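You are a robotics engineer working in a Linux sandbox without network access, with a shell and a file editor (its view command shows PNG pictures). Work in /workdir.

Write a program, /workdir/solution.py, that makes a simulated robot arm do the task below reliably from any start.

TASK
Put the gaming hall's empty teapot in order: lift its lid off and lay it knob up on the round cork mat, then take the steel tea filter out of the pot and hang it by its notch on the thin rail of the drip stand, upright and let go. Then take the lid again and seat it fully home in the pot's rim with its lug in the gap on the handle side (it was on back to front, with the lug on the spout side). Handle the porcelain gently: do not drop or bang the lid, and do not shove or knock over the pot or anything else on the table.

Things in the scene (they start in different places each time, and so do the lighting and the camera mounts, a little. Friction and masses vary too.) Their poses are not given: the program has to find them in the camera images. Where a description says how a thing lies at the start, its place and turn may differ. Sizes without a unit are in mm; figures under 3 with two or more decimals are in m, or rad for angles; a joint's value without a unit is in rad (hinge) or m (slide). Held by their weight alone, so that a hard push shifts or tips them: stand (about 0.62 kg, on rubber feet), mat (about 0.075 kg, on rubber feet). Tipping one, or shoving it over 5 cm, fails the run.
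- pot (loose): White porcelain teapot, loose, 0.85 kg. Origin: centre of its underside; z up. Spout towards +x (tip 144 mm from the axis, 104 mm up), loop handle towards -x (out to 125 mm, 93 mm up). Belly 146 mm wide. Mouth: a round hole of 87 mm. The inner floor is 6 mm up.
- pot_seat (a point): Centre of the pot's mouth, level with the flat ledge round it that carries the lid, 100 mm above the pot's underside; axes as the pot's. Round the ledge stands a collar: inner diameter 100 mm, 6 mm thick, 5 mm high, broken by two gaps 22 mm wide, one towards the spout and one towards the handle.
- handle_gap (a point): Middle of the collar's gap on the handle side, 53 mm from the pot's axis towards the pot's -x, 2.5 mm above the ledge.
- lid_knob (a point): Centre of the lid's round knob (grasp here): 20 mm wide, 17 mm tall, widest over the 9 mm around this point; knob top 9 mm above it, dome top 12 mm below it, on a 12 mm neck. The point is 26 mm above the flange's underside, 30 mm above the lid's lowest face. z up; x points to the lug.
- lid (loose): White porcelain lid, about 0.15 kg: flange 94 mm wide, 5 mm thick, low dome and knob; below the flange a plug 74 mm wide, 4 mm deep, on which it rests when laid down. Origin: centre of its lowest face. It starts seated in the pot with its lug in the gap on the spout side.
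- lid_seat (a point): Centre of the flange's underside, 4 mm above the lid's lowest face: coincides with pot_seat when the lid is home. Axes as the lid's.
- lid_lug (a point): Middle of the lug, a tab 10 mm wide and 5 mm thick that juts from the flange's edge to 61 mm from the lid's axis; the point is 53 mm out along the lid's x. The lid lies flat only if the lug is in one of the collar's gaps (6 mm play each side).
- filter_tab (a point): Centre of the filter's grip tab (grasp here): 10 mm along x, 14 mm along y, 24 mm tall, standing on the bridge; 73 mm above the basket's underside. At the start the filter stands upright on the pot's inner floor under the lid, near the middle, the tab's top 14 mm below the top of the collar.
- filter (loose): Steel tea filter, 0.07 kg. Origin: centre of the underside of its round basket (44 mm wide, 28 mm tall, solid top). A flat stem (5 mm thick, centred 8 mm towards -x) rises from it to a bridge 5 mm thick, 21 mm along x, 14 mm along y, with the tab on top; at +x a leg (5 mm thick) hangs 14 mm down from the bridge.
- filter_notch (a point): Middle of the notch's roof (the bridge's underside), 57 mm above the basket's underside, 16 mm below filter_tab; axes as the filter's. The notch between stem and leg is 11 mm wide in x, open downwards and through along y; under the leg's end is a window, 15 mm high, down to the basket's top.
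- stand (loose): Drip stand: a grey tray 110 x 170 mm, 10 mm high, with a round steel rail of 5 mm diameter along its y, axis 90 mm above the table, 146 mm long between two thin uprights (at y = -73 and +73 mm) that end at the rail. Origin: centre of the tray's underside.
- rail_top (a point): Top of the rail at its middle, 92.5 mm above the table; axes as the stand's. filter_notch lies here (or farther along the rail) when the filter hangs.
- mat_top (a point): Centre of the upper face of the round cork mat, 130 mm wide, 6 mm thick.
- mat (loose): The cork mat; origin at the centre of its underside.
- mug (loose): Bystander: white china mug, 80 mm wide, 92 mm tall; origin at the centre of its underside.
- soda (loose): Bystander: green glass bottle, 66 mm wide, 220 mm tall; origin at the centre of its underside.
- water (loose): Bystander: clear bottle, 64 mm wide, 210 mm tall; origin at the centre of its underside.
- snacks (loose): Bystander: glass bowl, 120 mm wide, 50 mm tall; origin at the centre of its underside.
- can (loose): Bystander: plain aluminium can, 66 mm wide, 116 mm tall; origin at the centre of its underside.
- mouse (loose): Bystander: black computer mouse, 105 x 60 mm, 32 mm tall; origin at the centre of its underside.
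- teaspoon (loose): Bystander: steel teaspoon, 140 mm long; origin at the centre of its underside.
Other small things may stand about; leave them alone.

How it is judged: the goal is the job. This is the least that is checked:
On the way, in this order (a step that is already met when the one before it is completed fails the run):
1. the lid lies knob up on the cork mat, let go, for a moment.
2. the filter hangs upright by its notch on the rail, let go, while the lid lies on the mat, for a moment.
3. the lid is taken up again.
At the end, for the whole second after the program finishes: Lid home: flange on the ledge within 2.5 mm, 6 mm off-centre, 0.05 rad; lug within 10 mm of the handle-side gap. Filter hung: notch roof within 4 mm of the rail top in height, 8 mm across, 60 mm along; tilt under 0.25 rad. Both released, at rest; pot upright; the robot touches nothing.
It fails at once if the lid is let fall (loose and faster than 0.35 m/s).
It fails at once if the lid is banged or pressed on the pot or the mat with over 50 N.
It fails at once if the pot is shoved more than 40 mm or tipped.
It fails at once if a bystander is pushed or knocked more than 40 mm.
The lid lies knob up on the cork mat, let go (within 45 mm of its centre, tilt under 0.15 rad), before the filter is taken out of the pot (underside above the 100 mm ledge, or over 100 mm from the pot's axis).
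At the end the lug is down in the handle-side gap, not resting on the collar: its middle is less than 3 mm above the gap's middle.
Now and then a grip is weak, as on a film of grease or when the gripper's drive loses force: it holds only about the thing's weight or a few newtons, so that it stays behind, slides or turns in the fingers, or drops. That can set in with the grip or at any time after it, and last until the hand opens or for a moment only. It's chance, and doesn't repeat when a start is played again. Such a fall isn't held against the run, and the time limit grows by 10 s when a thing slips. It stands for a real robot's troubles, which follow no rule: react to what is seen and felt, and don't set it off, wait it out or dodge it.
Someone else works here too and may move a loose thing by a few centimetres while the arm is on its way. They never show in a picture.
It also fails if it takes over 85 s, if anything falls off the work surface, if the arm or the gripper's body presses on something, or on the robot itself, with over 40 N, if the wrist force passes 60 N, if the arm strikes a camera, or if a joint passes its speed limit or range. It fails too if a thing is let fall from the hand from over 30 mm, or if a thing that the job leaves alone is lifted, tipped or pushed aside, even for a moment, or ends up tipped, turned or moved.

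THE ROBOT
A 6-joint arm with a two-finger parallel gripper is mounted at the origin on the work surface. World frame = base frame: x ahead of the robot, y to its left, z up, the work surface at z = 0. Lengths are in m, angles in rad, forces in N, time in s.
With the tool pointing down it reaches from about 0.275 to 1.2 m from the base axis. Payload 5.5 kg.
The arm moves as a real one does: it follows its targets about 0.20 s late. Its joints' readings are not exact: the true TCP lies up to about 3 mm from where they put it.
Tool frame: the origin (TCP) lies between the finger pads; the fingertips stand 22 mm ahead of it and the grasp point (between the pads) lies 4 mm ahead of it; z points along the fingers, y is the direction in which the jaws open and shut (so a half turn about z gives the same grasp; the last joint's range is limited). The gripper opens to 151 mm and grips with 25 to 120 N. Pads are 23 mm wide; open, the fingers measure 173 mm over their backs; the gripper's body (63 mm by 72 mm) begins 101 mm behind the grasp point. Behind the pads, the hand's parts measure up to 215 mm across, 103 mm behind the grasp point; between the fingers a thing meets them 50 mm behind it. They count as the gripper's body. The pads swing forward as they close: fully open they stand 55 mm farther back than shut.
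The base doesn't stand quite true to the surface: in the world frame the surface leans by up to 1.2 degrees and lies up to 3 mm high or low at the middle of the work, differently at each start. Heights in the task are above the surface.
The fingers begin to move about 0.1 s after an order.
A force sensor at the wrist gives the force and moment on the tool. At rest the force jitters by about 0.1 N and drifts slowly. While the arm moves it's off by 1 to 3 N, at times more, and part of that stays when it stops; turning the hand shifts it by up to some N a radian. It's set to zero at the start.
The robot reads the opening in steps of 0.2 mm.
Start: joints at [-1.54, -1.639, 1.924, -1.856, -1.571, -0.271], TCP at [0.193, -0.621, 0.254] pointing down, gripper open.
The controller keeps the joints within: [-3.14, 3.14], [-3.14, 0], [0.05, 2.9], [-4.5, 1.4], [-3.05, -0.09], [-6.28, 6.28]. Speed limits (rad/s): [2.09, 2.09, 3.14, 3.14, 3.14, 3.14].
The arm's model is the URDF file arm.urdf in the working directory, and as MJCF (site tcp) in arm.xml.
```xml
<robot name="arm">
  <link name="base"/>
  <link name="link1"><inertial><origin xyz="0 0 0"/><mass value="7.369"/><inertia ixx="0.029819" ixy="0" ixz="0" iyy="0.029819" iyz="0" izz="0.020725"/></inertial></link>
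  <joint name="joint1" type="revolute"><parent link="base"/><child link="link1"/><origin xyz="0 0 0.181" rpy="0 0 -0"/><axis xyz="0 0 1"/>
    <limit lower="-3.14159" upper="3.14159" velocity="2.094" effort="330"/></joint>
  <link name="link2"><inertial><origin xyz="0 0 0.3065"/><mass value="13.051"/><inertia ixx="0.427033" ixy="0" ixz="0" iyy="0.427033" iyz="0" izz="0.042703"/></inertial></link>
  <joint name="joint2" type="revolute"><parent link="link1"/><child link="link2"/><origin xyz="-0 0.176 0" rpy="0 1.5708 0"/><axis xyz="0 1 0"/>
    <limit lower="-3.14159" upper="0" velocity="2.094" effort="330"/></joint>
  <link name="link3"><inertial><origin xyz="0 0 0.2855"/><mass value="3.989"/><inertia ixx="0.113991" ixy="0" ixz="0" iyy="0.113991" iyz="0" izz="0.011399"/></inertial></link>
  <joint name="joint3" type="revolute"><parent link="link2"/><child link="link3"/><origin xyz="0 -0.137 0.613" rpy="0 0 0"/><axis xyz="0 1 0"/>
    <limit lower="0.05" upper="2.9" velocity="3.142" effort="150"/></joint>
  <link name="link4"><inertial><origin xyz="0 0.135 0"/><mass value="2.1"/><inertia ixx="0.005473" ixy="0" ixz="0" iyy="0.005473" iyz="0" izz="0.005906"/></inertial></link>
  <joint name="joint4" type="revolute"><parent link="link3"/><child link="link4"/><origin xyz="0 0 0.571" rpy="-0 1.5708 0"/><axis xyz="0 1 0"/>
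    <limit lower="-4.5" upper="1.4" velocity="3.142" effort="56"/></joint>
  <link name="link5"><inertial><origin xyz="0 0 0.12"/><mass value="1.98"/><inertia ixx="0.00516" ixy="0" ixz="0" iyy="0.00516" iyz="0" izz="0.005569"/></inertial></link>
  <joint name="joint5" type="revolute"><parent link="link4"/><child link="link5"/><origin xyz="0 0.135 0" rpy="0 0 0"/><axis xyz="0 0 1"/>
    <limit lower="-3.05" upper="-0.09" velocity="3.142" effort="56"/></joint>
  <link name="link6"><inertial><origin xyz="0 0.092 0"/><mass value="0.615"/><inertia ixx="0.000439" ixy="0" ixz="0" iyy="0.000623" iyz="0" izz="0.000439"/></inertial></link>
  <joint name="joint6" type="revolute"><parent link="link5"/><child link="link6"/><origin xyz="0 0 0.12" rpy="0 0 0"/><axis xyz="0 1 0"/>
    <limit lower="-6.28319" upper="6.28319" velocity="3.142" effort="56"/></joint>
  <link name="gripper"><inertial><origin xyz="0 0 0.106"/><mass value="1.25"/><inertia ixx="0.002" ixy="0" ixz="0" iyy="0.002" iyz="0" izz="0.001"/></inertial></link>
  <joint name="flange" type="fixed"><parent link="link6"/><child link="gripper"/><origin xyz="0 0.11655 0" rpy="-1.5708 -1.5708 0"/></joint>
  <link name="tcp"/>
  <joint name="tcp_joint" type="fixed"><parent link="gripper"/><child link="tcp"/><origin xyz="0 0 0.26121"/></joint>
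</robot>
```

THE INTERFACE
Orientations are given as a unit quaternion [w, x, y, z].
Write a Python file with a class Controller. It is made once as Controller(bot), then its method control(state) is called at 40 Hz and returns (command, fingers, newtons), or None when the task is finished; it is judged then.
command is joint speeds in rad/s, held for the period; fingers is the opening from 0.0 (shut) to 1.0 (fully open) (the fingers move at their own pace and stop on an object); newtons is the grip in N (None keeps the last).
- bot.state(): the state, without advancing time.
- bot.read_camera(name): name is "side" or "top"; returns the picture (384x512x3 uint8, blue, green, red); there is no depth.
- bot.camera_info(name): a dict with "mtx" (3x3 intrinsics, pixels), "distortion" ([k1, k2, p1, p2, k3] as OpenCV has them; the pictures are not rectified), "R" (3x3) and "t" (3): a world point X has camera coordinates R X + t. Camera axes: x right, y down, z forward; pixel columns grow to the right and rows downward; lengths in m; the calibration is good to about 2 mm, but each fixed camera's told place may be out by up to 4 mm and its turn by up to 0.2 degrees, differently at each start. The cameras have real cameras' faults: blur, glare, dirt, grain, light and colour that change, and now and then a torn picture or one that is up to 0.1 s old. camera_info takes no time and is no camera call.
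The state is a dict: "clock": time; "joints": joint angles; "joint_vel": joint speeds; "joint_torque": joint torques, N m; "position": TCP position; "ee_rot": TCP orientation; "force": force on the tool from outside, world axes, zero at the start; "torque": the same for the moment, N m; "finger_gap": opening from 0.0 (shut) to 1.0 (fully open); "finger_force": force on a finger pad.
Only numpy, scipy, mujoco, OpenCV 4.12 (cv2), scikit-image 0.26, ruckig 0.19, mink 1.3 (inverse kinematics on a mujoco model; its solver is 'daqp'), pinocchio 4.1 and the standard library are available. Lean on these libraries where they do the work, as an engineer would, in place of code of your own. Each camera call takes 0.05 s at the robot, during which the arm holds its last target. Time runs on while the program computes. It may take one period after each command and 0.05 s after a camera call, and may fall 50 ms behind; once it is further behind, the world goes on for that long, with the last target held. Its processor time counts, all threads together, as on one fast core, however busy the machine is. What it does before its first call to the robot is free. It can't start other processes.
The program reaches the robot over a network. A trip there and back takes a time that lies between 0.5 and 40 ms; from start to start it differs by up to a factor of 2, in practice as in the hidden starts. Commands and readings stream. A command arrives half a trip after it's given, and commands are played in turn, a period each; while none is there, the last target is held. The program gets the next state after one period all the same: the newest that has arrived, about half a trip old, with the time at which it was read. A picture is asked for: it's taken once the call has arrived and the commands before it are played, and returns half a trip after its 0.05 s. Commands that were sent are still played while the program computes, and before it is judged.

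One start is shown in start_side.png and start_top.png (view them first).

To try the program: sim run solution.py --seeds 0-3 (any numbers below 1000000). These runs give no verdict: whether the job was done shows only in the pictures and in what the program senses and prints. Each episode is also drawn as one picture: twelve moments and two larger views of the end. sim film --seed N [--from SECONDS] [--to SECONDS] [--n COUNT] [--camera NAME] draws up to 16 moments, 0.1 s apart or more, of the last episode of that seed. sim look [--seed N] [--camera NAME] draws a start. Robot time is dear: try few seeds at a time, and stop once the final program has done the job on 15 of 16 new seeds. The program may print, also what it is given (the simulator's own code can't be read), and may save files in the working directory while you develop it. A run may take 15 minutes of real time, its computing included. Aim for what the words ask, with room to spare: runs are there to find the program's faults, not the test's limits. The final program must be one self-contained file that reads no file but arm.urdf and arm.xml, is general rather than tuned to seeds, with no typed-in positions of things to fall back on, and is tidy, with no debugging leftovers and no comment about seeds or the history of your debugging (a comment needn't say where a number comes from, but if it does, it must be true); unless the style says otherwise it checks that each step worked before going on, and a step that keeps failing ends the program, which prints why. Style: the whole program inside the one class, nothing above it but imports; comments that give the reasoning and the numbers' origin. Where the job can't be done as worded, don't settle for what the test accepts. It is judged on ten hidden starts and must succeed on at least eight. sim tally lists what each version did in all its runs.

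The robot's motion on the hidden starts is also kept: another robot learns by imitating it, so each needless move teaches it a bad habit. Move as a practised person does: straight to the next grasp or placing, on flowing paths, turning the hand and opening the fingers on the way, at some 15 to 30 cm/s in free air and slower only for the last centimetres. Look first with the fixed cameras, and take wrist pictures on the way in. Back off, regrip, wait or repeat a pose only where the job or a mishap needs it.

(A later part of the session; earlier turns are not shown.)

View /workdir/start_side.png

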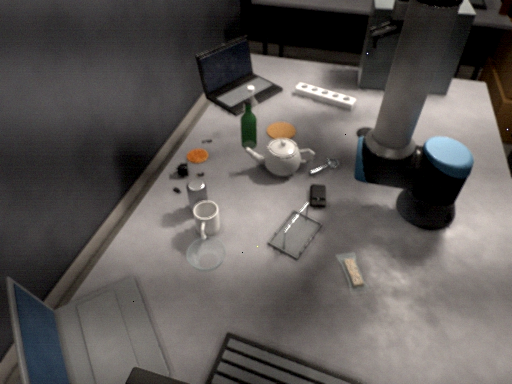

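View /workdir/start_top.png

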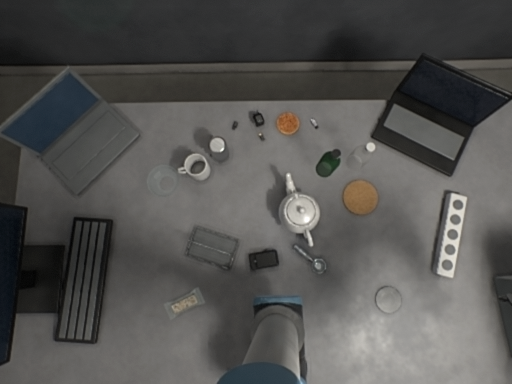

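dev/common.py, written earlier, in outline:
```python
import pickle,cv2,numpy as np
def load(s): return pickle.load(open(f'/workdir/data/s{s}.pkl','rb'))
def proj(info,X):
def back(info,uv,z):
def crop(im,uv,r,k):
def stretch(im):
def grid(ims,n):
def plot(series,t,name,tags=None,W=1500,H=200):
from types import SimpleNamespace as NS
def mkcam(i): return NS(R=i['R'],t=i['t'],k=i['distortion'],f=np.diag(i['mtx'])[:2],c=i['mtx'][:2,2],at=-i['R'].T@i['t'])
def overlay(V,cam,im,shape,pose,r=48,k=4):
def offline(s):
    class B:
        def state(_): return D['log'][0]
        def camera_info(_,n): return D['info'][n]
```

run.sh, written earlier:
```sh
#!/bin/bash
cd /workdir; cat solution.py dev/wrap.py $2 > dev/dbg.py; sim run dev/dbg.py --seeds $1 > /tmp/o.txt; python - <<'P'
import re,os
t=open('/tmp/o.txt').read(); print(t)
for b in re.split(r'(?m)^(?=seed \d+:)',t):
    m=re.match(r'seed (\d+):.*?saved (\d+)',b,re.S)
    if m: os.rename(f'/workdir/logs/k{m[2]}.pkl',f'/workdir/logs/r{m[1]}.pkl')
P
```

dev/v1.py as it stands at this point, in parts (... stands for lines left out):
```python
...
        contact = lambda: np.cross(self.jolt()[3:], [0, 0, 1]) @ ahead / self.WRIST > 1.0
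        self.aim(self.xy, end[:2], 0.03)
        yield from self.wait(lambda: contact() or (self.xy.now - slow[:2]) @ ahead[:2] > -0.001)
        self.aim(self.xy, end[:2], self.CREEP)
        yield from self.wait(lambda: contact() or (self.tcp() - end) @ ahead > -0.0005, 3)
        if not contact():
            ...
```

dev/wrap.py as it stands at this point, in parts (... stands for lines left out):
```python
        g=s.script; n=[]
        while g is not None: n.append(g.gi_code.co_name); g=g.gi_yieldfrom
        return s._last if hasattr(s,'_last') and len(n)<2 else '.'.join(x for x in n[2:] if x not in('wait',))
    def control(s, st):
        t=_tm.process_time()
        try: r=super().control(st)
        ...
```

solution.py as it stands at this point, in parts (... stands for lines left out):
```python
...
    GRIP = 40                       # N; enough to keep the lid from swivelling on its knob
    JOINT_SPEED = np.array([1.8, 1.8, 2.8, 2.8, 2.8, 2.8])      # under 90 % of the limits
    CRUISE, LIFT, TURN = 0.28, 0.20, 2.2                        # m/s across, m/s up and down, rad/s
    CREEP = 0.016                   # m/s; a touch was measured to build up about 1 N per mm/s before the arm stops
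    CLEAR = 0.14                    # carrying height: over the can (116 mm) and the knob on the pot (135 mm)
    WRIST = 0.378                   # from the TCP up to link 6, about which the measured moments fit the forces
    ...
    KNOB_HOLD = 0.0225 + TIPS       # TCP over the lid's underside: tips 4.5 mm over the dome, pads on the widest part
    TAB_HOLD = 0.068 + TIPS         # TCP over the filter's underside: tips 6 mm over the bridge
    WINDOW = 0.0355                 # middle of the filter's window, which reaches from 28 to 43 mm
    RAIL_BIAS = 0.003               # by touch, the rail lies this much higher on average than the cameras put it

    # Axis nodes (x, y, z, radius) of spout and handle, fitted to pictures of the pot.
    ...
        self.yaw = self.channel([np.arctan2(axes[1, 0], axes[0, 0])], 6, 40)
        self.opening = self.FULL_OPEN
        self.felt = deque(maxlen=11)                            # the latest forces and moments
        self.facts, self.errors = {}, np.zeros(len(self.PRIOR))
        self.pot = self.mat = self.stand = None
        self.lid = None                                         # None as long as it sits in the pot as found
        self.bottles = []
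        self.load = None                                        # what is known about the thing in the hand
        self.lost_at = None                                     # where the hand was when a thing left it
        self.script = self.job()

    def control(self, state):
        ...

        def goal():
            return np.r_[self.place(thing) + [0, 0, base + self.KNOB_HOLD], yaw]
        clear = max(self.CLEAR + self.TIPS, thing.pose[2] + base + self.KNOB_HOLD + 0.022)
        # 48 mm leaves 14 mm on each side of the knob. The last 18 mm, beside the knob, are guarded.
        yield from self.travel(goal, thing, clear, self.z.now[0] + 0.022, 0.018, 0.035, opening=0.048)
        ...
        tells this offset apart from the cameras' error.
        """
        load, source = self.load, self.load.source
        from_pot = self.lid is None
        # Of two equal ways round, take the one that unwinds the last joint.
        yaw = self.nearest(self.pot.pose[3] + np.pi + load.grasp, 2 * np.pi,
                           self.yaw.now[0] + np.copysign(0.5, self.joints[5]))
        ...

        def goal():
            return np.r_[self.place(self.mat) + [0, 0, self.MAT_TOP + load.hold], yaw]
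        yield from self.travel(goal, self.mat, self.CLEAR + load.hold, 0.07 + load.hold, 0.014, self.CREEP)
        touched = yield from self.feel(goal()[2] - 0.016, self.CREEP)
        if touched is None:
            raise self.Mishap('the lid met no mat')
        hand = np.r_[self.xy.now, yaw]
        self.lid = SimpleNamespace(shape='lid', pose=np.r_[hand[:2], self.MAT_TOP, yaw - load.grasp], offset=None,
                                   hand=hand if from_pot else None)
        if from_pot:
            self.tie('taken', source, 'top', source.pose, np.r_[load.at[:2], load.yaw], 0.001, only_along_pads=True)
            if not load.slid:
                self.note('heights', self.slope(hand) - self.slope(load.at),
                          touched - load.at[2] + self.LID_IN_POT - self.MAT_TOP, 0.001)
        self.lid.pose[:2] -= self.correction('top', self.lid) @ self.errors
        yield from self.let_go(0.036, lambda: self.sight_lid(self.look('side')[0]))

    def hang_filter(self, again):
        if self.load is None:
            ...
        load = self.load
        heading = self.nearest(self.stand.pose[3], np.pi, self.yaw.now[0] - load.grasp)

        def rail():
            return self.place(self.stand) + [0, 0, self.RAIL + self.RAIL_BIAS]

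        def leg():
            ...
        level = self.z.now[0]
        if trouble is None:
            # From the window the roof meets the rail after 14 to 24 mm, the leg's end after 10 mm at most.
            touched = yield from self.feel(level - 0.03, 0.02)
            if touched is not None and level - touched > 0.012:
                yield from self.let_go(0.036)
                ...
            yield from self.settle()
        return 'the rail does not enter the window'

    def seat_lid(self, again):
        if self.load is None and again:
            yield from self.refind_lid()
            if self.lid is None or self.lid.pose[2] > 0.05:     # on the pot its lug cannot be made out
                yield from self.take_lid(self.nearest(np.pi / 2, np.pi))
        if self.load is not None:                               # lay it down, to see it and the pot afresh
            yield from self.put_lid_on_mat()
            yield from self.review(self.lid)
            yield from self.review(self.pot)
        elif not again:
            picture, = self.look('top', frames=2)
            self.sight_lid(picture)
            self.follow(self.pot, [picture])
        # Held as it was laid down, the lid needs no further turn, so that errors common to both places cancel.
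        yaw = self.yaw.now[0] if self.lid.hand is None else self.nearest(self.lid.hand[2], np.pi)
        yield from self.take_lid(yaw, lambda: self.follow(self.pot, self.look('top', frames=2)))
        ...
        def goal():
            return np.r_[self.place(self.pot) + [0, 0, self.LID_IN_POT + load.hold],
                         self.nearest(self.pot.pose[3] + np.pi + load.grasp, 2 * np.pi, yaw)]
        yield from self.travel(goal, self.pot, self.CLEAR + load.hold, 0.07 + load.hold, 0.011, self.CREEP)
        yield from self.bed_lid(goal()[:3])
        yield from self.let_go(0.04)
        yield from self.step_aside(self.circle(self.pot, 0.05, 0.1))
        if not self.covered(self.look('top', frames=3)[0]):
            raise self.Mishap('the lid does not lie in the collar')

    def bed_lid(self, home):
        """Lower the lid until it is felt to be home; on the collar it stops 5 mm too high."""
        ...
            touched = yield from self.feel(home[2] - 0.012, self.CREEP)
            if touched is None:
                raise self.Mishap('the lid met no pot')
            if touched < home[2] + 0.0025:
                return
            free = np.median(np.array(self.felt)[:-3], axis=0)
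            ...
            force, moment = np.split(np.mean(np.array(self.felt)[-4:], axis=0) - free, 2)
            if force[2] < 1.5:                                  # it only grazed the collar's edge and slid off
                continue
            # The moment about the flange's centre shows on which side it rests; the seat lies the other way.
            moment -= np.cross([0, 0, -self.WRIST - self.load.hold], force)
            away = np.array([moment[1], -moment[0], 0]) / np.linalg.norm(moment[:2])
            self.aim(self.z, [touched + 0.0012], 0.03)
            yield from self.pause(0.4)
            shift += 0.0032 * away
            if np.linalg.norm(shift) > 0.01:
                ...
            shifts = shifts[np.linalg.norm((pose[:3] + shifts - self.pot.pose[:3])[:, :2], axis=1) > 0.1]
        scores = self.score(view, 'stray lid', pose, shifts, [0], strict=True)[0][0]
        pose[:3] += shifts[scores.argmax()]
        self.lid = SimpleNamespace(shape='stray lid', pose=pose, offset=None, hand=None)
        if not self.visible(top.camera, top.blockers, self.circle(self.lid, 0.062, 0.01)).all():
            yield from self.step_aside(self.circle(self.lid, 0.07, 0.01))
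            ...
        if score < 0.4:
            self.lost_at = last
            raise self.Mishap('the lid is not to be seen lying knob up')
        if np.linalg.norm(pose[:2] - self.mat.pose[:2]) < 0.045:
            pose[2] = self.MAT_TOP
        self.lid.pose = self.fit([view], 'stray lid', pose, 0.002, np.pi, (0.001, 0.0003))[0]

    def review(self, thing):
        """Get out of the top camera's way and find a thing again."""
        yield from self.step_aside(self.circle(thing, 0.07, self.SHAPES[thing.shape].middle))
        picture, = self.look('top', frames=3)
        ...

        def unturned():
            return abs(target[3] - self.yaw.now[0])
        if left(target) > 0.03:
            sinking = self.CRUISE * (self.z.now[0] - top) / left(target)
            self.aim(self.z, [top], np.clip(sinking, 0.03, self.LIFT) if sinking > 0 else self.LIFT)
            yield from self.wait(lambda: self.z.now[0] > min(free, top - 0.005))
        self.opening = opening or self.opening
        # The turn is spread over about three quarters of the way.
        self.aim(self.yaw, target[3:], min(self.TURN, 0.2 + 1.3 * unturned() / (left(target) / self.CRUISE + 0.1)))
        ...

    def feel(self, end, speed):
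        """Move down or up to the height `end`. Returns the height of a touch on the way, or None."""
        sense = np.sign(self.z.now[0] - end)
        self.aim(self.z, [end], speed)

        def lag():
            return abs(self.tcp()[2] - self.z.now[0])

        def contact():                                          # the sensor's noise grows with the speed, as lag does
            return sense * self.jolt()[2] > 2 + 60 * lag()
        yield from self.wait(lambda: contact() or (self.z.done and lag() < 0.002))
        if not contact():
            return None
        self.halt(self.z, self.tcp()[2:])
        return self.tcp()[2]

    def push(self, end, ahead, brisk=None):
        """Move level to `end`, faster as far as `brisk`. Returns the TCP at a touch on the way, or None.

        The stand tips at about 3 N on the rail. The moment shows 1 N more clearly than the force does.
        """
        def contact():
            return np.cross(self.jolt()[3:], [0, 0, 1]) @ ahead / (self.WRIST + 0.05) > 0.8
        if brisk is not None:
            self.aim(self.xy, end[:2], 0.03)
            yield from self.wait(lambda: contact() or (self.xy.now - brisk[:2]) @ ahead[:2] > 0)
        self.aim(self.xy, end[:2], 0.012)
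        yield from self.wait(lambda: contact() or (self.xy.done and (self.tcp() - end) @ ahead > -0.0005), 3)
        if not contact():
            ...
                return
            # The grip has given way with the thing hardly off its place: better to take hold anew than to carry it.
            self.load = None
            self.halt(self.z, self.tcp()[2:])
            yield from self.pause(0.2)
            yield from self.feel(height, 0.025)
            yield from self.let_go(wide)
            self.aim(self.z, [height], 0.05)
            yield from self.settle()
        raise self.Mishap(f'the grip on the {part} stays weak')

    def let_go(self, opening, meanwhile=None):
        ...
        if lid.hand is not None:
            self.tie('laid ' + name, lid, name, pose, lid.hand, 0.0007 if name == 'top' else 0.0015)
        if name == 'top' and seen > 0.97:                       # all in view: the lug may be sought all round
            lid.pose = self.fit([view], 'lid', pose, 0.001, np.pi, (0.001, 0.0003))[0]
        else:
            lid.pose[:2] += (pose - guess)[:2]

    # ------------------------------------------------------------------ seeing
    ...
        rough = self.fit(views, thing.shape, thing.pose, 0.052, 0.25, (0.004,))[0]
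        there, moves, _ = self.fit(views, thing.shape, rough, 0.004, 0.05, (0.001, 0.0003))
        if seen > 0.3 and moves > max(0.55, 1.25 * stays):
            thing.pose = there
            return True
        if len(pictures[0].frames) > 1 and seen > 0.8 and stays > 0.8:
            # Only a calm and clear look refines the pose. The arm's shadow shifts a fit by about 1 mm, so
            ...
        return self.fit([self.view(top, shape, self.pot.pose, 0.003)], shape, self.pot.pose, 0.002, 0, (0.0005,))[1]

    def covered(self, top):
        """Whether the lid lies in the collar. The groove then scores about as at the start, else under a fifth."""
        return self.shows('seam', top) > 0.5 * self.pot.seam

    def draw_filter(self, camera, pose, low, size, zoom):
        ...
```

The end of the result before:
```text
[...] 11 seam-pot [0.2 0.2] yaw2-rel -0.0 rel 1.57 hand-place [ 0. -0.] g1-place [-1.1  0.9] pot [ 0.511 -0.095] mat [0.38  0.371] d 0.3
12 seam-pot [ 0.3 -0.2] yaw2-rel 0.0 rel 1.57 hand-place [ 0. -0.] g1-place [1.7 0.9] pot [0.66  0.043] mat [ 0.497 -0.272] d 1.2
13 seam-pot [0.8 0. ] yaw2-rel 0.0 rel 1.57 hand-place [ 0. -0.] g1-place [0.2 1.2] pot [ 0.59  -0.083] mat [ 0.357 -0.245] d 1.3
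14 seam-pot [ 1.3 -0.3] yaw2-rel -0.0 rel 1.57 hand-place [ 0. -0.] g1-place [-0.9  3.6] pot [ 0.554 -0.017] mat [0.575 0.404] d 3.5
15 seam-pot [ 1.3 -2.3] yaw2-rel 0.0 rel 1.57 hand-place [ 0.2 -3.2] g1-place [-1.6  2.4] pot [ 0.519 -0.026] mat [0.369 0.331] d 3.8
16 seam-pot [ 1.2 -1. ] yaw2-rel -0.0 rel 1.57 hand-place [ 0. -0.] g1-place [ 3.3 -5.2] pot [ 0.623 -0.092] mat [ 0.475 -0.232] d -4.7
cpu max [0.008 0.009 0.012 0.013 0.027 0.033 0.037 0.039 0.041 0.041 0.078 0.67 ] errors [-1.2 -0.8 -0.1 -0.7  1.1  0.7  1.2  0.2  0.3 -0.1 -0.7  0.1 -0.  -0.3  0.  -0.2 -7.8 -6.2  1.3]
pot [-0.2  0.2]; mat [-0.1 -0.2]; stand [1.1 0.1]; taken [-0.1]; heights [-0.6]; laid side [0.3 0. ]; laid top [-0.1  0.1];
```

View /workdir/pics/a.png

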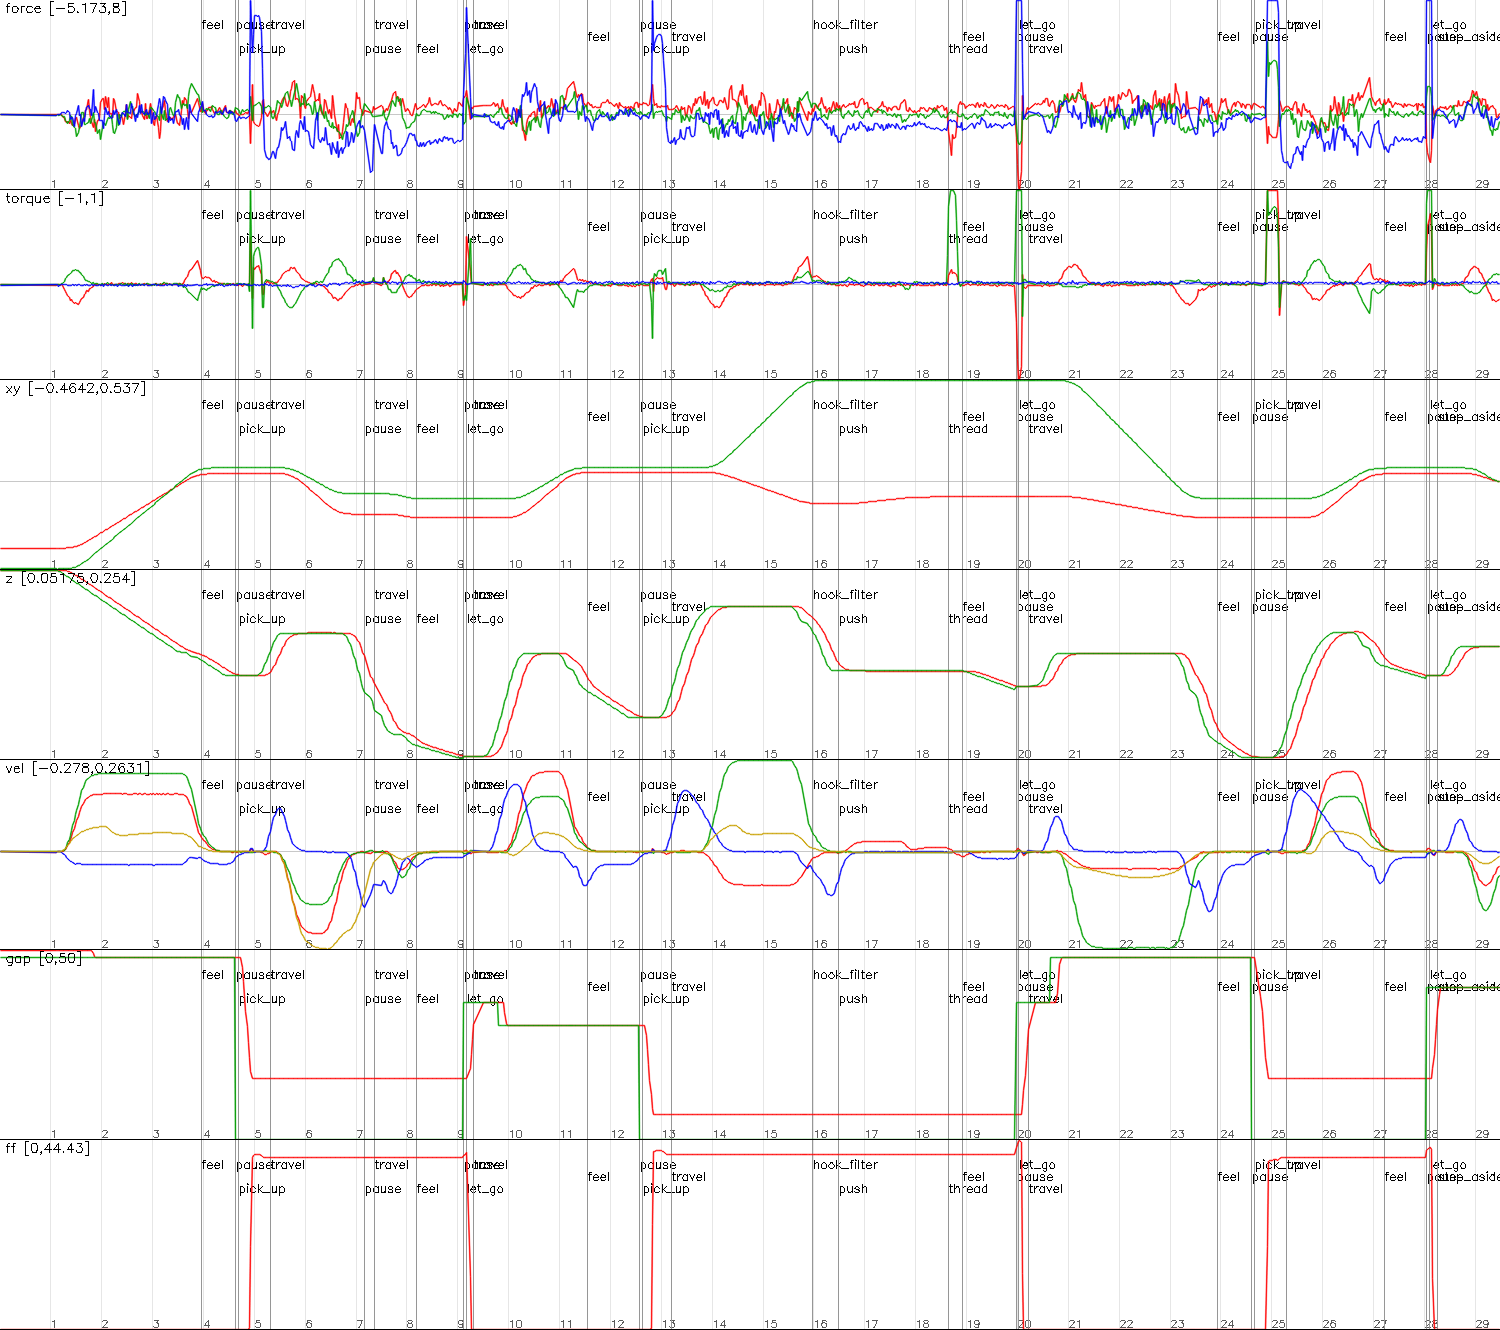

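```bash
cd /workdir; cat > dev/t9.py <<'E'
from common import *
from scipy.ndimage import map_coordinates as mc
import sys
rows=[];S=[]
for s in sys.argv[1:]:
    C,D=offline(s); L=D['log']; t0=[l for l in L if l['tag'].startswith('seat_lid')][0]['clock']
    P=pic(C,[p for p in D['pics'] if p[1]=='top' and p[2]['clock']>=t0-.05][:2]); F=pic(C,[p for p in D['pics'] if p[1]=='top'][-4:])
    I=pic(C,D['pics'][:3])
    def polar(P,pose,z,mix):
        a,r=np.meshgrid(np.arange(-.4,.4,.002),np.arange(.13,.035,-.0005)); X=np.stack([r*np.cos(a+pose[3]),r*np.sin(a+pose[3]),0*r+z],-1)+pose[:3]
        uv=C.project(P.camera,X).astype(np.float32); im=cv2.remap(np.mean(P.frames,0).astype(np.float32),uv[...,0],uv[...,1],cv2.INTER_CUBIC)
        g=im[int((.13-.059)/.0005):int((.13-.052)/.0005)]@mix; g=g.mean(0); w=np.clip(g-(g.max()+np.median(g))/2,0,None); c=w@a[0]/w.sum()
        im=stretch(im); im[::3,200]=(0,0,255); return im,c
    a,c=polar(P,C.lid.pose,.0065,[.7,.3,0]); b,_=polar(F,C.pot.pose+[0,0,0,np.pi],.103,[.3,.3,.3]); 
    p0=C.fit([C.view(I,'pot',C.pot.pose,.01)],'pot',C.pot.pose,.009,.05)[0]; i,_=polar(I,p0,.103,[.3,.3,.3])
    print(s,'lug-fit %.3f'%c,'lid-pot %.3f'%C.nearest(C.lid.pose[3]-C.pot.pose[3]-np.pi,2*np.pi,0),'pot yaw change %.3f'%(C.pot.pose[3]-p0[3])); rows.append(np.hstack([i,a,b]))
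cv2.imwrite('pics/b.png',np.vstack(rows))
E
python dev/t9.py 4 5 11 12 13 14 15 16
```

View /workdir/pics/b.png

```text
4 lug-fit -0.002 lid-pot -0.030 pot yaw change -0.002
5 lug-fit -0.004 lid-pot 0.028 pot yaw change 0.000
11 lug-fit 0.012 lid-pot 0.035 pot yaw change -0.005
12 lug-fit -0.007 lid-pot -0.050 pot yaw change 0.000
13 lug-fit 0.000 lid-pot -0.067 pot yaw change 0.000
14 lug-fit 0.005 lid-pot 0.028 pot yaw change 0.000
15 lug-fit 0.001 lid-pot -0.020 pot yaw change 0.002
16 lug-fit 0.005 lid-pot 0.034 pot yaw change 0.000
```

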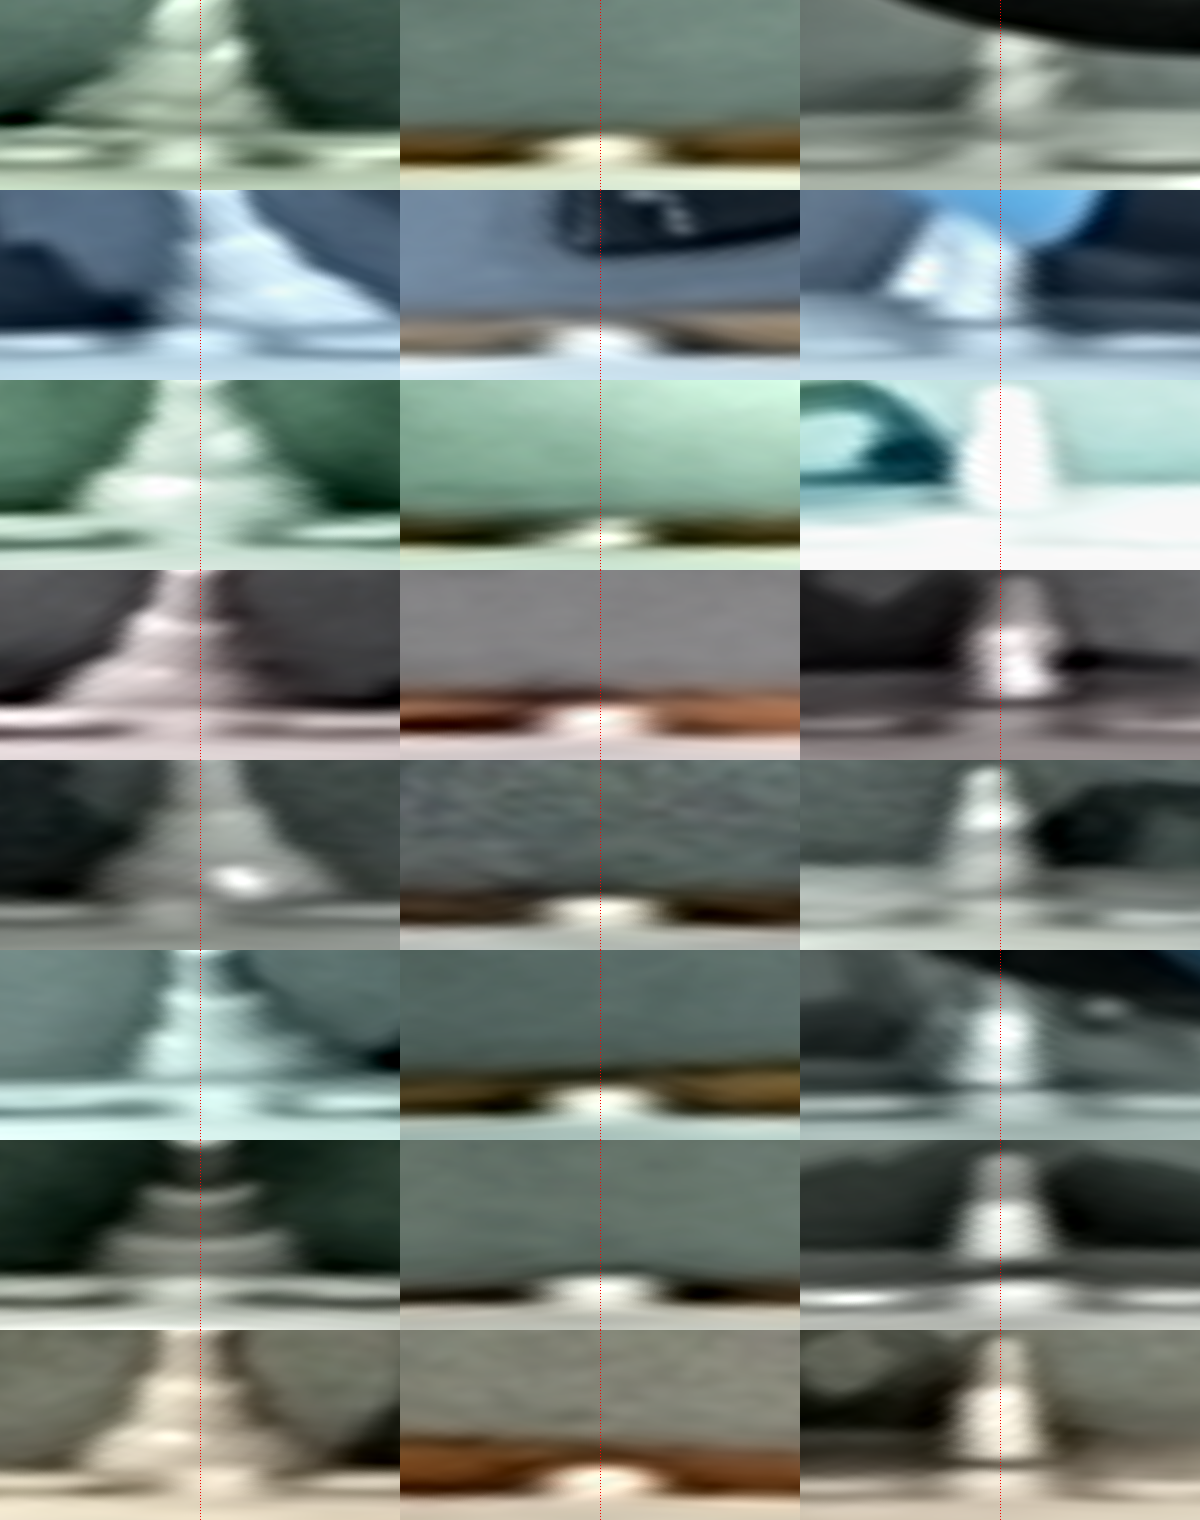

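```bash
cd /workdir; python - <<'E'
s=open('solution.py').read()
def rep(a,b):
    global s
    assert s.count(a)==1,a
    s=s.replace(a,b)
def between(a,b,new):
    global s
    i=s.index(a); j=s.index(b,i); s=s[:i]+new+s[j:]
rep("CREEP = 0.016                   # m/s; a touch was measured to build up about 1 N per mm/s before the arm stops",
    "CREEP = 0.012                   # m/s; a touch was measured to build up 1 to 2 N per mm/s before the arm stops")
rep("RAIL_BIAS = 0.003               #","RAIL_BIAS = 0.0022              #")
rep("        self.facts, self.errors =","        self.pressed = None                                     # force and moment of the latest touch\n        self.facts, self.errors =")
rep("self.KNOB_HOLD + 0.022)","self.KNOB_HOLD + 0.032)")
rep("0.07 + load.hold, 0.014, self.CREEP)","0.07 + load.hold, 0.011, self.CREEP)")
rep("0.07 + load.hold, 0.011, self.CREEP)\n        yield from self.bed","0.07 + load.hold, 0.01, self.CREEP)\n        yield from self.bed")
rep("        from_pot = self.lid is None\n","        from_pot, calibrating = self.lid is None, 'laid top' not in self.facts\n")
between("        self.lid = SimpleNamespace(shape='lid', pose=np.r_[hand","        self.lid.pose[:2] -=",'''        self.lid = SimpleNamespace(shape='lid', pose=np.r_[hand[:2], self.MAT_TOP, yaw - load.grasp], offset=None,
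                                   hand=hand if calibrating else None, lug_seen=False)
        if calibrating:
            self.facts.pop('laid side', None)
            self.tie('taken', source, 'top', source.pose, np.r_[load.at[:2], load.yaw], 0.001 if from_pot else 0.003,
                     only_along_pads=True)
        if from_pot and not load.slid:
            self.note('heights', self.slope(hand) - self.slope(load.at),
                      touched - load.at[2] + self.LID_IN_POT - self.MAT_TOP, 0.001)
''')
rep("pose=pose, offset=None, hand=None)","pose=pose, offset=None, hand=None, lug_seen=False)")
rep("""(0.001, 0.0003))[0]
        else:
            lid.pose[:2]""","""(0.001, 0.0003))[0]
            lid.lug_seen = True
        else:
            lid.pose[:2]""")
rep("""            thing.pose = there
            return True""","""            thing.pose, thing.hand = there, None                # it is no longer where a hand left it
            return True""")
between("    def seat_lid(self","        # Held as it was laid",'''    def seat_lid(self, again):
        if self.load is None and again:
            yield from self.refind_lid()
            if self.lid is None or self.lid.shape == 'stray lid':
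                yield from self.take_lid(self.nearest(np.pi / 2, np.pi))
        if self.load is not None:                               # only on the cork do lid and lug show exactly
            yield from self.put_lid_on_mat()
        picture, = self.look('top', frames=2)
        self.sight_lid(picture)
        self.follow(self.pot, [picture])
        if not self.lid.lug_seen:
            yield from self.review(self.lid)
''')
rep("""        if not self.covered(self.look('top', frames=3)[0]):
            raise self.Mishap('the lid does not lie in the collar')
""","""        # Glare can wash the groove out, so the picture may overrule what was felt only once.
        if not self.covered(self.look('top', frames=3)[0]):
            if not self.doubted:
                self.doubted = True
                raise self.Mishap('the lid does not seem to lie in the collar')
            print('The lid was felt to be home, but the picture does not confirm it.')
""")
rep("        self.script = self.job()","        self.doubted = False                                    # whether a picture has overruled the lid's seating\n        self.script = self.job()")
rep("return self.shows('seam', top) > 0.5 * self.pot.seam","return self.shows('seam', top) > 0.3 * self.pot.seam")
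rep("The groove then scores about as at the start, else under a fifth.","The groove then kept over half its first score, else under a fifth.")
between("            if touched < home[2] + 0.0025:","            # The moment about",'''            if touched < home[2] + 0.0032:
                return
            force, moment = self.pressed[:3], self.pressed[3:].copy()
''')
rep("""        if np.linalg.norm(pose[:2] - self.mat.pose[:2]) < 0.045:
            pose[2] = self.MAT_TOP
        self.lid.pose = self.fit([view], 'stray lid', pose, 0.002, np.pi, (0.001, 0.0003))[0]
""","""        off_mat = np.linalg.norm(pose[:2] - self.mat.pose[:2])
        if off_mat < 0.045:
            pose[2] = self.MAT_TOP
        if off_mat < 0.015:
            self.lid.shape = 'lid'
        self.lid.pose = self.fit([view], 'stray lid', pose, 0.002, np.pi, (0.001, 0.0003))[0]
""")
between("        if left(target) > 0.03:","        self.opening = opening or",'''        sinking = self.CRUISE * (self.z.now[0] - top) / max(left(target), 0.03)     # from higher up, slant down
        self.aim(self.z, [top], np.clip(sinking, 0.03, self.LIFT) if sinking > 0 else self.LIFT)
        yield from self.wait(lambda: self.z.now[0] > min(free, top - 0.005))
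''')
between("        sense = np.sign(self.z.now[0] - end)","    def push(",'''        sense = np.sign(self.z.now[0] - end)

        def lag():
            return abs(self.tcp()[2] - self.z.now[0])

        def contact():                                          # the sensor's noise grows with the speed, as lag does
            return sense * self.jolt()[2] > 2 + 60 * lag()
        while True:
            self.aim(self.z, [end], speed)
            yield from self.wait(lambda: contact() or (self.z.done and lag() < 0.002))
            if not contact():
                return None
            touched, before = self.tcp()[2], self.felt[-1] - self.jolt()
            self.halt(self.z, [touched])
            # The arm runs on for a moment, so a true touch goes on pressing; noise or a graze does not.
            yield from self.pause(3 * self.DT)
            self.pressed = np.median(np.array(self.felt)[-3:], axis=0) - before
            if sense * self.pressed[2] > 1.5:
                return touched

''')
rep("self.aim(self.xy, end[:2], 0.012)","self.aim(self.xy, end[:2], self.CREEP)")
rep("yield from self.pause(0.4)","yield from self.pause(0.4)                          # the arm's lag, twice")
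rep("""            self.halt(self.z, self.tcp()[2:])
            yield from self.pause(0.2)
            yield from self.feel(height, 0.025)
""","""            self.halt(self.z, (self.tcp()[2:] + self.z.now) / 2)        # about where the arm runs on to
            yield from self.pause(0.2)
            yield from self.feel(height, 0.016)
""")
rep("""            self.aim(self.z, [height], 0.05)
            yield from self.settle()
""","""            yield from self.feel(height, 0.025)
""")
rep("touched = yield from self.feel(level - 0.03, 0.02)","touched = yield from self.feel(level - 0.03, 0.018)")
rep("""        def rail():
            return self.place(self.stand) + [0, 0, self.RAIL + self.RAIL_BIAS]""","""        def rail():
            return self.place(self.stand) + [0, 0, self.RAIL + self.RAIL_BIAS]""")
open('solution.py','w').write(s)
E
cat > dev/hook2.py <<'E'
    # injected mishaps, chosen by start
    def control(s, st):
        if not hasattr(s,'_mode'):
            s._mode={52078:'drop1',76332:'drop2',53021:'stay',70048:'wrong',39705:'shift',83857:'droppot',42768:'drop3',65085:'stay'}[int(abs(s._info['top']['t'][0])*1e6)]; s._n=0; s._done=set(); s._last=''; print('MODE',s._mode)
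        t=s._last; m=s._mode; L=s.load
        def once(k):
            if k in s._done: return False
            s._done.add(k); print(s._t(),'INJECT',k); return True
        d=L and np.linalg.norm(st['position'][:2]-L.at[:2])
        if L and m=='drop1' and t.startswith('lay_lid') and d>.17 and once(m): s._n=4
        if L and m=='drop2' and t.startswith('seat_lid') and d>.12 and once(m): s._n=4
        if L and m=='drop3' and t.startswith('seat_lid') and st['position'][2]>.1 and once(m): s._n=4
        if L and m=='droppot' and t.startswith('lay_lid') and st['position'][2]>L.at[2]+.012 and once(m): s._n=4
        if L and m=='stay' and once(t.split('.')[0]): s._n=6; s.weak=lambda:False
        if m=='shift':
            if t.startswith('lay_lid.take_lid.travel') and st['clock']>2 and once('pot'): s.pot.pose=s.pot.pose+[.018,-.018,0,.1]
            if t.startswith('hang_filter.hook') and once('stand'): s.stand.pose=s.stand.pose+[.022,.012,0,-.1]
            if t.startswith('seat_lid.take_lid.travel') and once('lid'): s.lid.pose=s.lid.pose+[-.02,.015,0,.1]
            if t.startswith('seat_lid.travel') and once('pot2'): s.pot.pose=s.pot.pose+[-.02,-.015,0,-.1]
        r=s._control0(st)
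        if r is not None and s._n>0: s._n-=1; r=(r[0],.25,r[2])
        return r
    def take_filter(s):
        yield from super().take_filter()
        if s._mode=='wrong': s.load.grasp+=np.pi
E
sed -i 's/^    def control(s, st):/    def _control0(s, st):/' dev/wrap.py; echo "    control=_control0" >> dev/wrap.py
dev/run.sh 0,2,3,6-10 dev/hook2.py | grep -v "printed\|saved"
```

```text
seed 0: ran (42.69 s, 0.88 s of it while the program computed)
  peaks (forces smoothed over 0.04 s; joint_speed as a share of its limit): {'wrist_N': 14.0, 'joint_speed': 0.84}
    MODE stay
    5.2 INJECT lay_lid
    Could not lay the lid on the mat: it slipped out of the fingers.
    6.6 seam 1.4 1.45
    6.6 refound None
    13.3 lay_lid.put_lid_on_mat.feel.feel.pause touch: from start -12.5, before end 14.4 
    17.3 INJECT hang_filter
    17.6 tab 6.8
    filter rel pot -67
    21.2 push [-0.96  0.28  0.  ] -12.2
    23.6 hang_filter.hook_filter.hook_filter.thread.feel.feel.pause touch: from start 22.6, before end -7.3 slid
    25.4 push [-0.96  0.28  0.  ] 5.5
    27.1 hang_filter.hook_filter.hook_filter.feel.feel.pause touch: from start -19.6, before end 10.4 slid
    31.9 INJECT seat_lid
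    Could not seat the lid: it slipped out of the fingers.
    33.4 seam 0.13 1.45
    33.4 follow mat False [0.7 2.  0.  0. ]
    33.4 refound [ 0.539 -0.356  0.006  2.177]
    39.6 seat_lid.bed_lid.feel.feel.pause touch: from start -9.2, before end 12.8 
    41.1 seam 1.43 1.45
seed 2: ran (39.02 s, 0.79 s of it while the program computed)
  peaks (forces smoothed over 0.04 s; joint_speed as a share of its limit): {'wrist_N': 17.38, 'joint_speed': 0.86}; upsets: ['mat was moved 19 mm at 7.7 s']
    MODE drop1
    7.0 INJECT drop1
    Could not lay the lid on the mat: it slipped out of the fingers.
    8.0 follow open pot False [ 3.   0.   0.  -2.3]
    8.0 seam 0.16 1.32
    8.0 follow mat True [ 17.6 -10.    0.    0. ]
    8.0 refound [ 0.472 -0.248  0.002  0.805]
    14.1 lay_lid.put_lid_on_mat.feel.feel.pause touch: from start -9.2, before end 17.5 
    19.0 regrip hang_filter.take_filter.take_filter.pick_up.pick_up.feel.feel
    19.9 tab 6.5
    filter rel pot -39
    24.5 push [0.99 0.1  0.  ] 2.6
    25.9 hang_filter.hook_filter.hook_filter.feel.feel.pause touch: from start -15.5, before end 14.5 
    34.2 seat_lid.bed_lid.feel.feel.pause touch: from start -4.3, before end 17.7 
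    35.1 push [-0.34 -0.94  0.  ] None
    35.9 seat_lid.bed_lid.feel.feel.pause touch: from start -5.1, before end 13.8 
    37.5 seam 1.11 1.32
seed 3: ran (44.93 s, 0.83 s of it while the program computed)
  peaks (forces smoothed over 0.04 s; joint_speed as a share of its limit): {'wrist_N': 16.96, 'joint_speed': 0.53}; upsets: ['mat was moved 25 mm at 6.2 s']
    MODE drop2
    7.2 follow mat True [-12.7  21.4   0.    0. ]
    9.4 lay_lid.put_lid_on_mat.feel.feel.pause touch: from start -11.6, before end 23.2 slid
    14.0 tab 6.1
    filter rel pot 1
    18.2 push [0.92 0.4  0.  ] 5.0
    19.9 hang_filter.hook_filter.hook_filter.feel.feel.pause touch: from start -20.0, before end 10.0 
    26.1 INJECT drop2
    Could not seat the lid: it slipped out of the fingers.
    27.2 seam 0.0 1.4
    27.2 refound [ 5.400e-01  1.160e-01  2.000e-03 -2.728e+00]
    33.5 seat_lid.put_lid_on_mat.feel.feel.pause touch: from start -8.0, before end 18.8 
    42.0 seat_lid.bed_lid.feel.feel.pause touch: from start -12.2, before end 9.5 
    43.4 seam 1.4 1.4
seed 6: ran (38.29 s, 0.87 s of it while the program computed)
  peaks (forces smoothed over 0.04 s; joint_speed as a share of its limit): {'wrist_N': 14.11, 'joint_speed': 0.89}
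    MODE stay
    5.3 INJECT lay_lid
    8.8 lay_lid.put_lid_on_mat.feel.feel.pause touch: from start -5.3, before end 29.7 slid
    12.7 INJECT hang_filter
    13.0 tab 6.8
    filter rel pot 49
    16.9 push [0.97 0.26 0.  ] -9.4
    19.5 hang_filter.hook_filter.hook_filter.thread.feel.feel.pause touch: from start 24.9, before end -5.0 slid
    21.5 push [0.97 0.26 0.  ] 8.7
    23.3 hang_filter.hook_filter.hook_filter.feel.feel.pause touch: from start -21.2, before end 8.8 slid
    28.1 INJECT seat_lid
    30.9 seat_lid.bed_lid.feel.feel.pause touch: from start -1.5, before end 28.4 slid
    31.9 push [ 0.76 -0.65  0.  ] None
    32.6 seat_lid.bed_lid.feel.feel.pause touch: from start -5.1, before end 24.4 slid
    33.5 push [-0.27  0.96  0.  ] None
    33.9 seat_lid.bed_lid.feel.feel.pause touch: from start -1.2, before end 24.5 slid
    34.5 push [-0.98  0.2   0.  ] -2.2
    35.2 seat_lid.bed_lid.feel.feel.pause touch: from start -1.2, before end 24.5 slid
    36.7 seam 1.14 1.29
seed 7: ran (33.41 s, 0.78 s of it while the program computed)
  peaks (forces smoothed over 0.04 s; joint_speed as a share of its limit): {'wrist_N': 16.43, 'joint_speed': 0.7}
    MODE wrong
    9.2 lay_lid.put_lid_on_mat.feel.feel.pause touch: from start -10.7, before end 16.2 
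    13.1 tab 7.3
    filter rel pot 137
    16.7 push [-1.   -0.06  0.  ] -13.1
    17.6 hang_filter.hook_filter.hook_filter.thread.feel.feel.pause touch: from start 3.8, before end -26.2 
    20.9 push [-1.   -0.06  0.  ] 4.1
    22.6 hang_filter.hook_filter.hook_filter.feel.feel.pause touch: from start -19.5, before end 10.5 
    30.2 seat_lid.bed_lid.feel.feel.pause touch: from start -9.5, before end 12.4 
    31.8 seam 1.37 1.55
seed 8: ran (35.33 s, 0.85 s of it while the program computed)
  peaks (forces smoothed over 0.04 s; joint_speed as a share of its limit): {'wrist_N': 16.39, 'joint_speed': 0.68}; upsets: ['mat was moved 16 mm at 6.9 s']
    MODE shift
    2.0 INJECT pot
    3.9 follow pot True [ -19.9   21.4    0.  -146.9]
    7.7 follow mat True [ 8.7 13.   0.   0. ]
    9.8 lay_lid.put_lid_on_mat.feel.feel.pause touch: from start -9.1, before end 17.6 
    10.0 follow open pot False [ 1.  -2.3  0.  30. ]
    13.7 tab 6.5
    filter rel pot -34
    13.7 INJECT stand
    15.8 follow stand True [-20.4 -12.3   0.  125.6]
    19.0 push [ 1.   -0.04  0.  ] 1.4
    20.4 hang_filter.hook_filter.hook_filter.feel.feel.pause touch: from start -15.1, before end 14.9 slid
    20.7 INJECT lid
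    23.5 follow lid True [  19.3  -15.     0.  -128.3]
    25.8 regrip seat_lid.take_lid.pick_up.pick_up.feel.feel
    26.8 INJECT pot2
    29.7 seat_lid.bed_lid.feel.feel.pause touch: from start -9.8, before end 12.0 
    31.3 seam 0.36 1.47
    Could not seat the lid: the lid does not seem to lie in the collar.
    32.3 follow open pot True [ 29.4  12.    0.  127.7]
    32.3 seam 0.33 1.47
    Could not seat the lid: the lid is not to be seen lying knob up.
    32.3 seam 0.32 1.47
    Could not seat the lid: the lid is not to be seen lying knob up.
    33.6 seam 0.33 1.47
    Could not seat the lid: the lid is not to be seen lying knob up.
    Stopped: four tries to seat the lid failed.
seed 9: ran (37.12 s, 0.81 s of it while the program computed)
  peaks (forces smoothed over 0.04 s; joint_speed as a share of its limit): {'wrist_N': 14.57, 'joint_speed': 0.87}; upsets: ['mat was moved 22 mm at 3.2 s']
    MODE droppot
    5.8 INJECT droppot
    Could not lay the lid on the mat: it slipped out of the fingers.
    6.7 follow open pot False [-3.9 -0.6  0.  -2.3]
    6.7 seam 0.4 0.82
    6.7 refound None
    11.2 follow mat True [-19.  -10.3   0.    0. ]
    13.3 lay_lid.put_lid_on_mat.feel.feel.pause touch: from start -9.8, before end 17.0 
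    13.5 follow open pot False [2.7 1.  0.  2.3]
    17.4 tab 7.3
    filter rel pot -49
    22.3 push [0.97 0.26 0.  ] 5.7
    23.9 hang_filter.hook_filter.hook_filter.feel.feel.pause touch: from start -17.7, before end 12.3 
    29.9 regrip seat_lid.take_lid.pick_up.pick_up.feel.feel
    34.0 seat_lid.bed_lid.feel.feel.pause touch: from start -10.4, before end 11.5 
    35.6 seam 0.49 0.82
seed 10: ran (39.31 s, 0.83 s of it while the program computed)
  peaks (forces smoothed over 0.04 s; joint_speed as a share of its limit): {'wrist_N': 16.57, 'joint_speed': 0.66}
    MODE drop3
    9.9 lay_lid.put_lid_on_mat.feel.feel.pause touch: from start -12.5, before end 14.4 
    14.6 tab 7.0
    filter rel pot -11
    19.0 push [0.91 0.42 0.  ] 3.5
    20.5 hang_filter.hook_filter.hook_filter.feel.feel.pause touch: from start -16.8, before end 13.2 
    25.9 INJECT drop3
    Could not seat the lid: it slipped out of the fingers.
    27.5 seam 0.05 1.33
    27.5 follow mat False [-3.   3.6  0.   0. ]
    27.5 refound [0.389 0.403 0.006 2.7  ]
    34.5 seat_lid.bed_lid.feel.feel.pause touch: from start -4.0, before end 17.9 
    35.4 push [ 0.98 -0.18  0.  ] None
    36.2 seat_lid.bed_lid.feel.feel.pause touch: from start -5.9, before end 13.2 
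    37.8 seam 1.31 1.33
seed 0 drawn, picture: /workdir/pics/film_46_0.png
seed 2 drawn, picture: /workdir/pics/film_46_2.png
seed 3 drawn, picture: /workdir/pics/film_46_3.png
seed 6 drawn, picture: /workdir/pics/film_46_6.png
seed 7 drawn, picture: /workdir/pics/film_46_7.png
seed 8 drawn, picture: /workdir/pics/film_46_8.png
seed 9 drawn, picture: /workdir/pics/film_46_9.png
seed 10 drawn, picture: /workdir/pics/film_46_10.png
8 run
```

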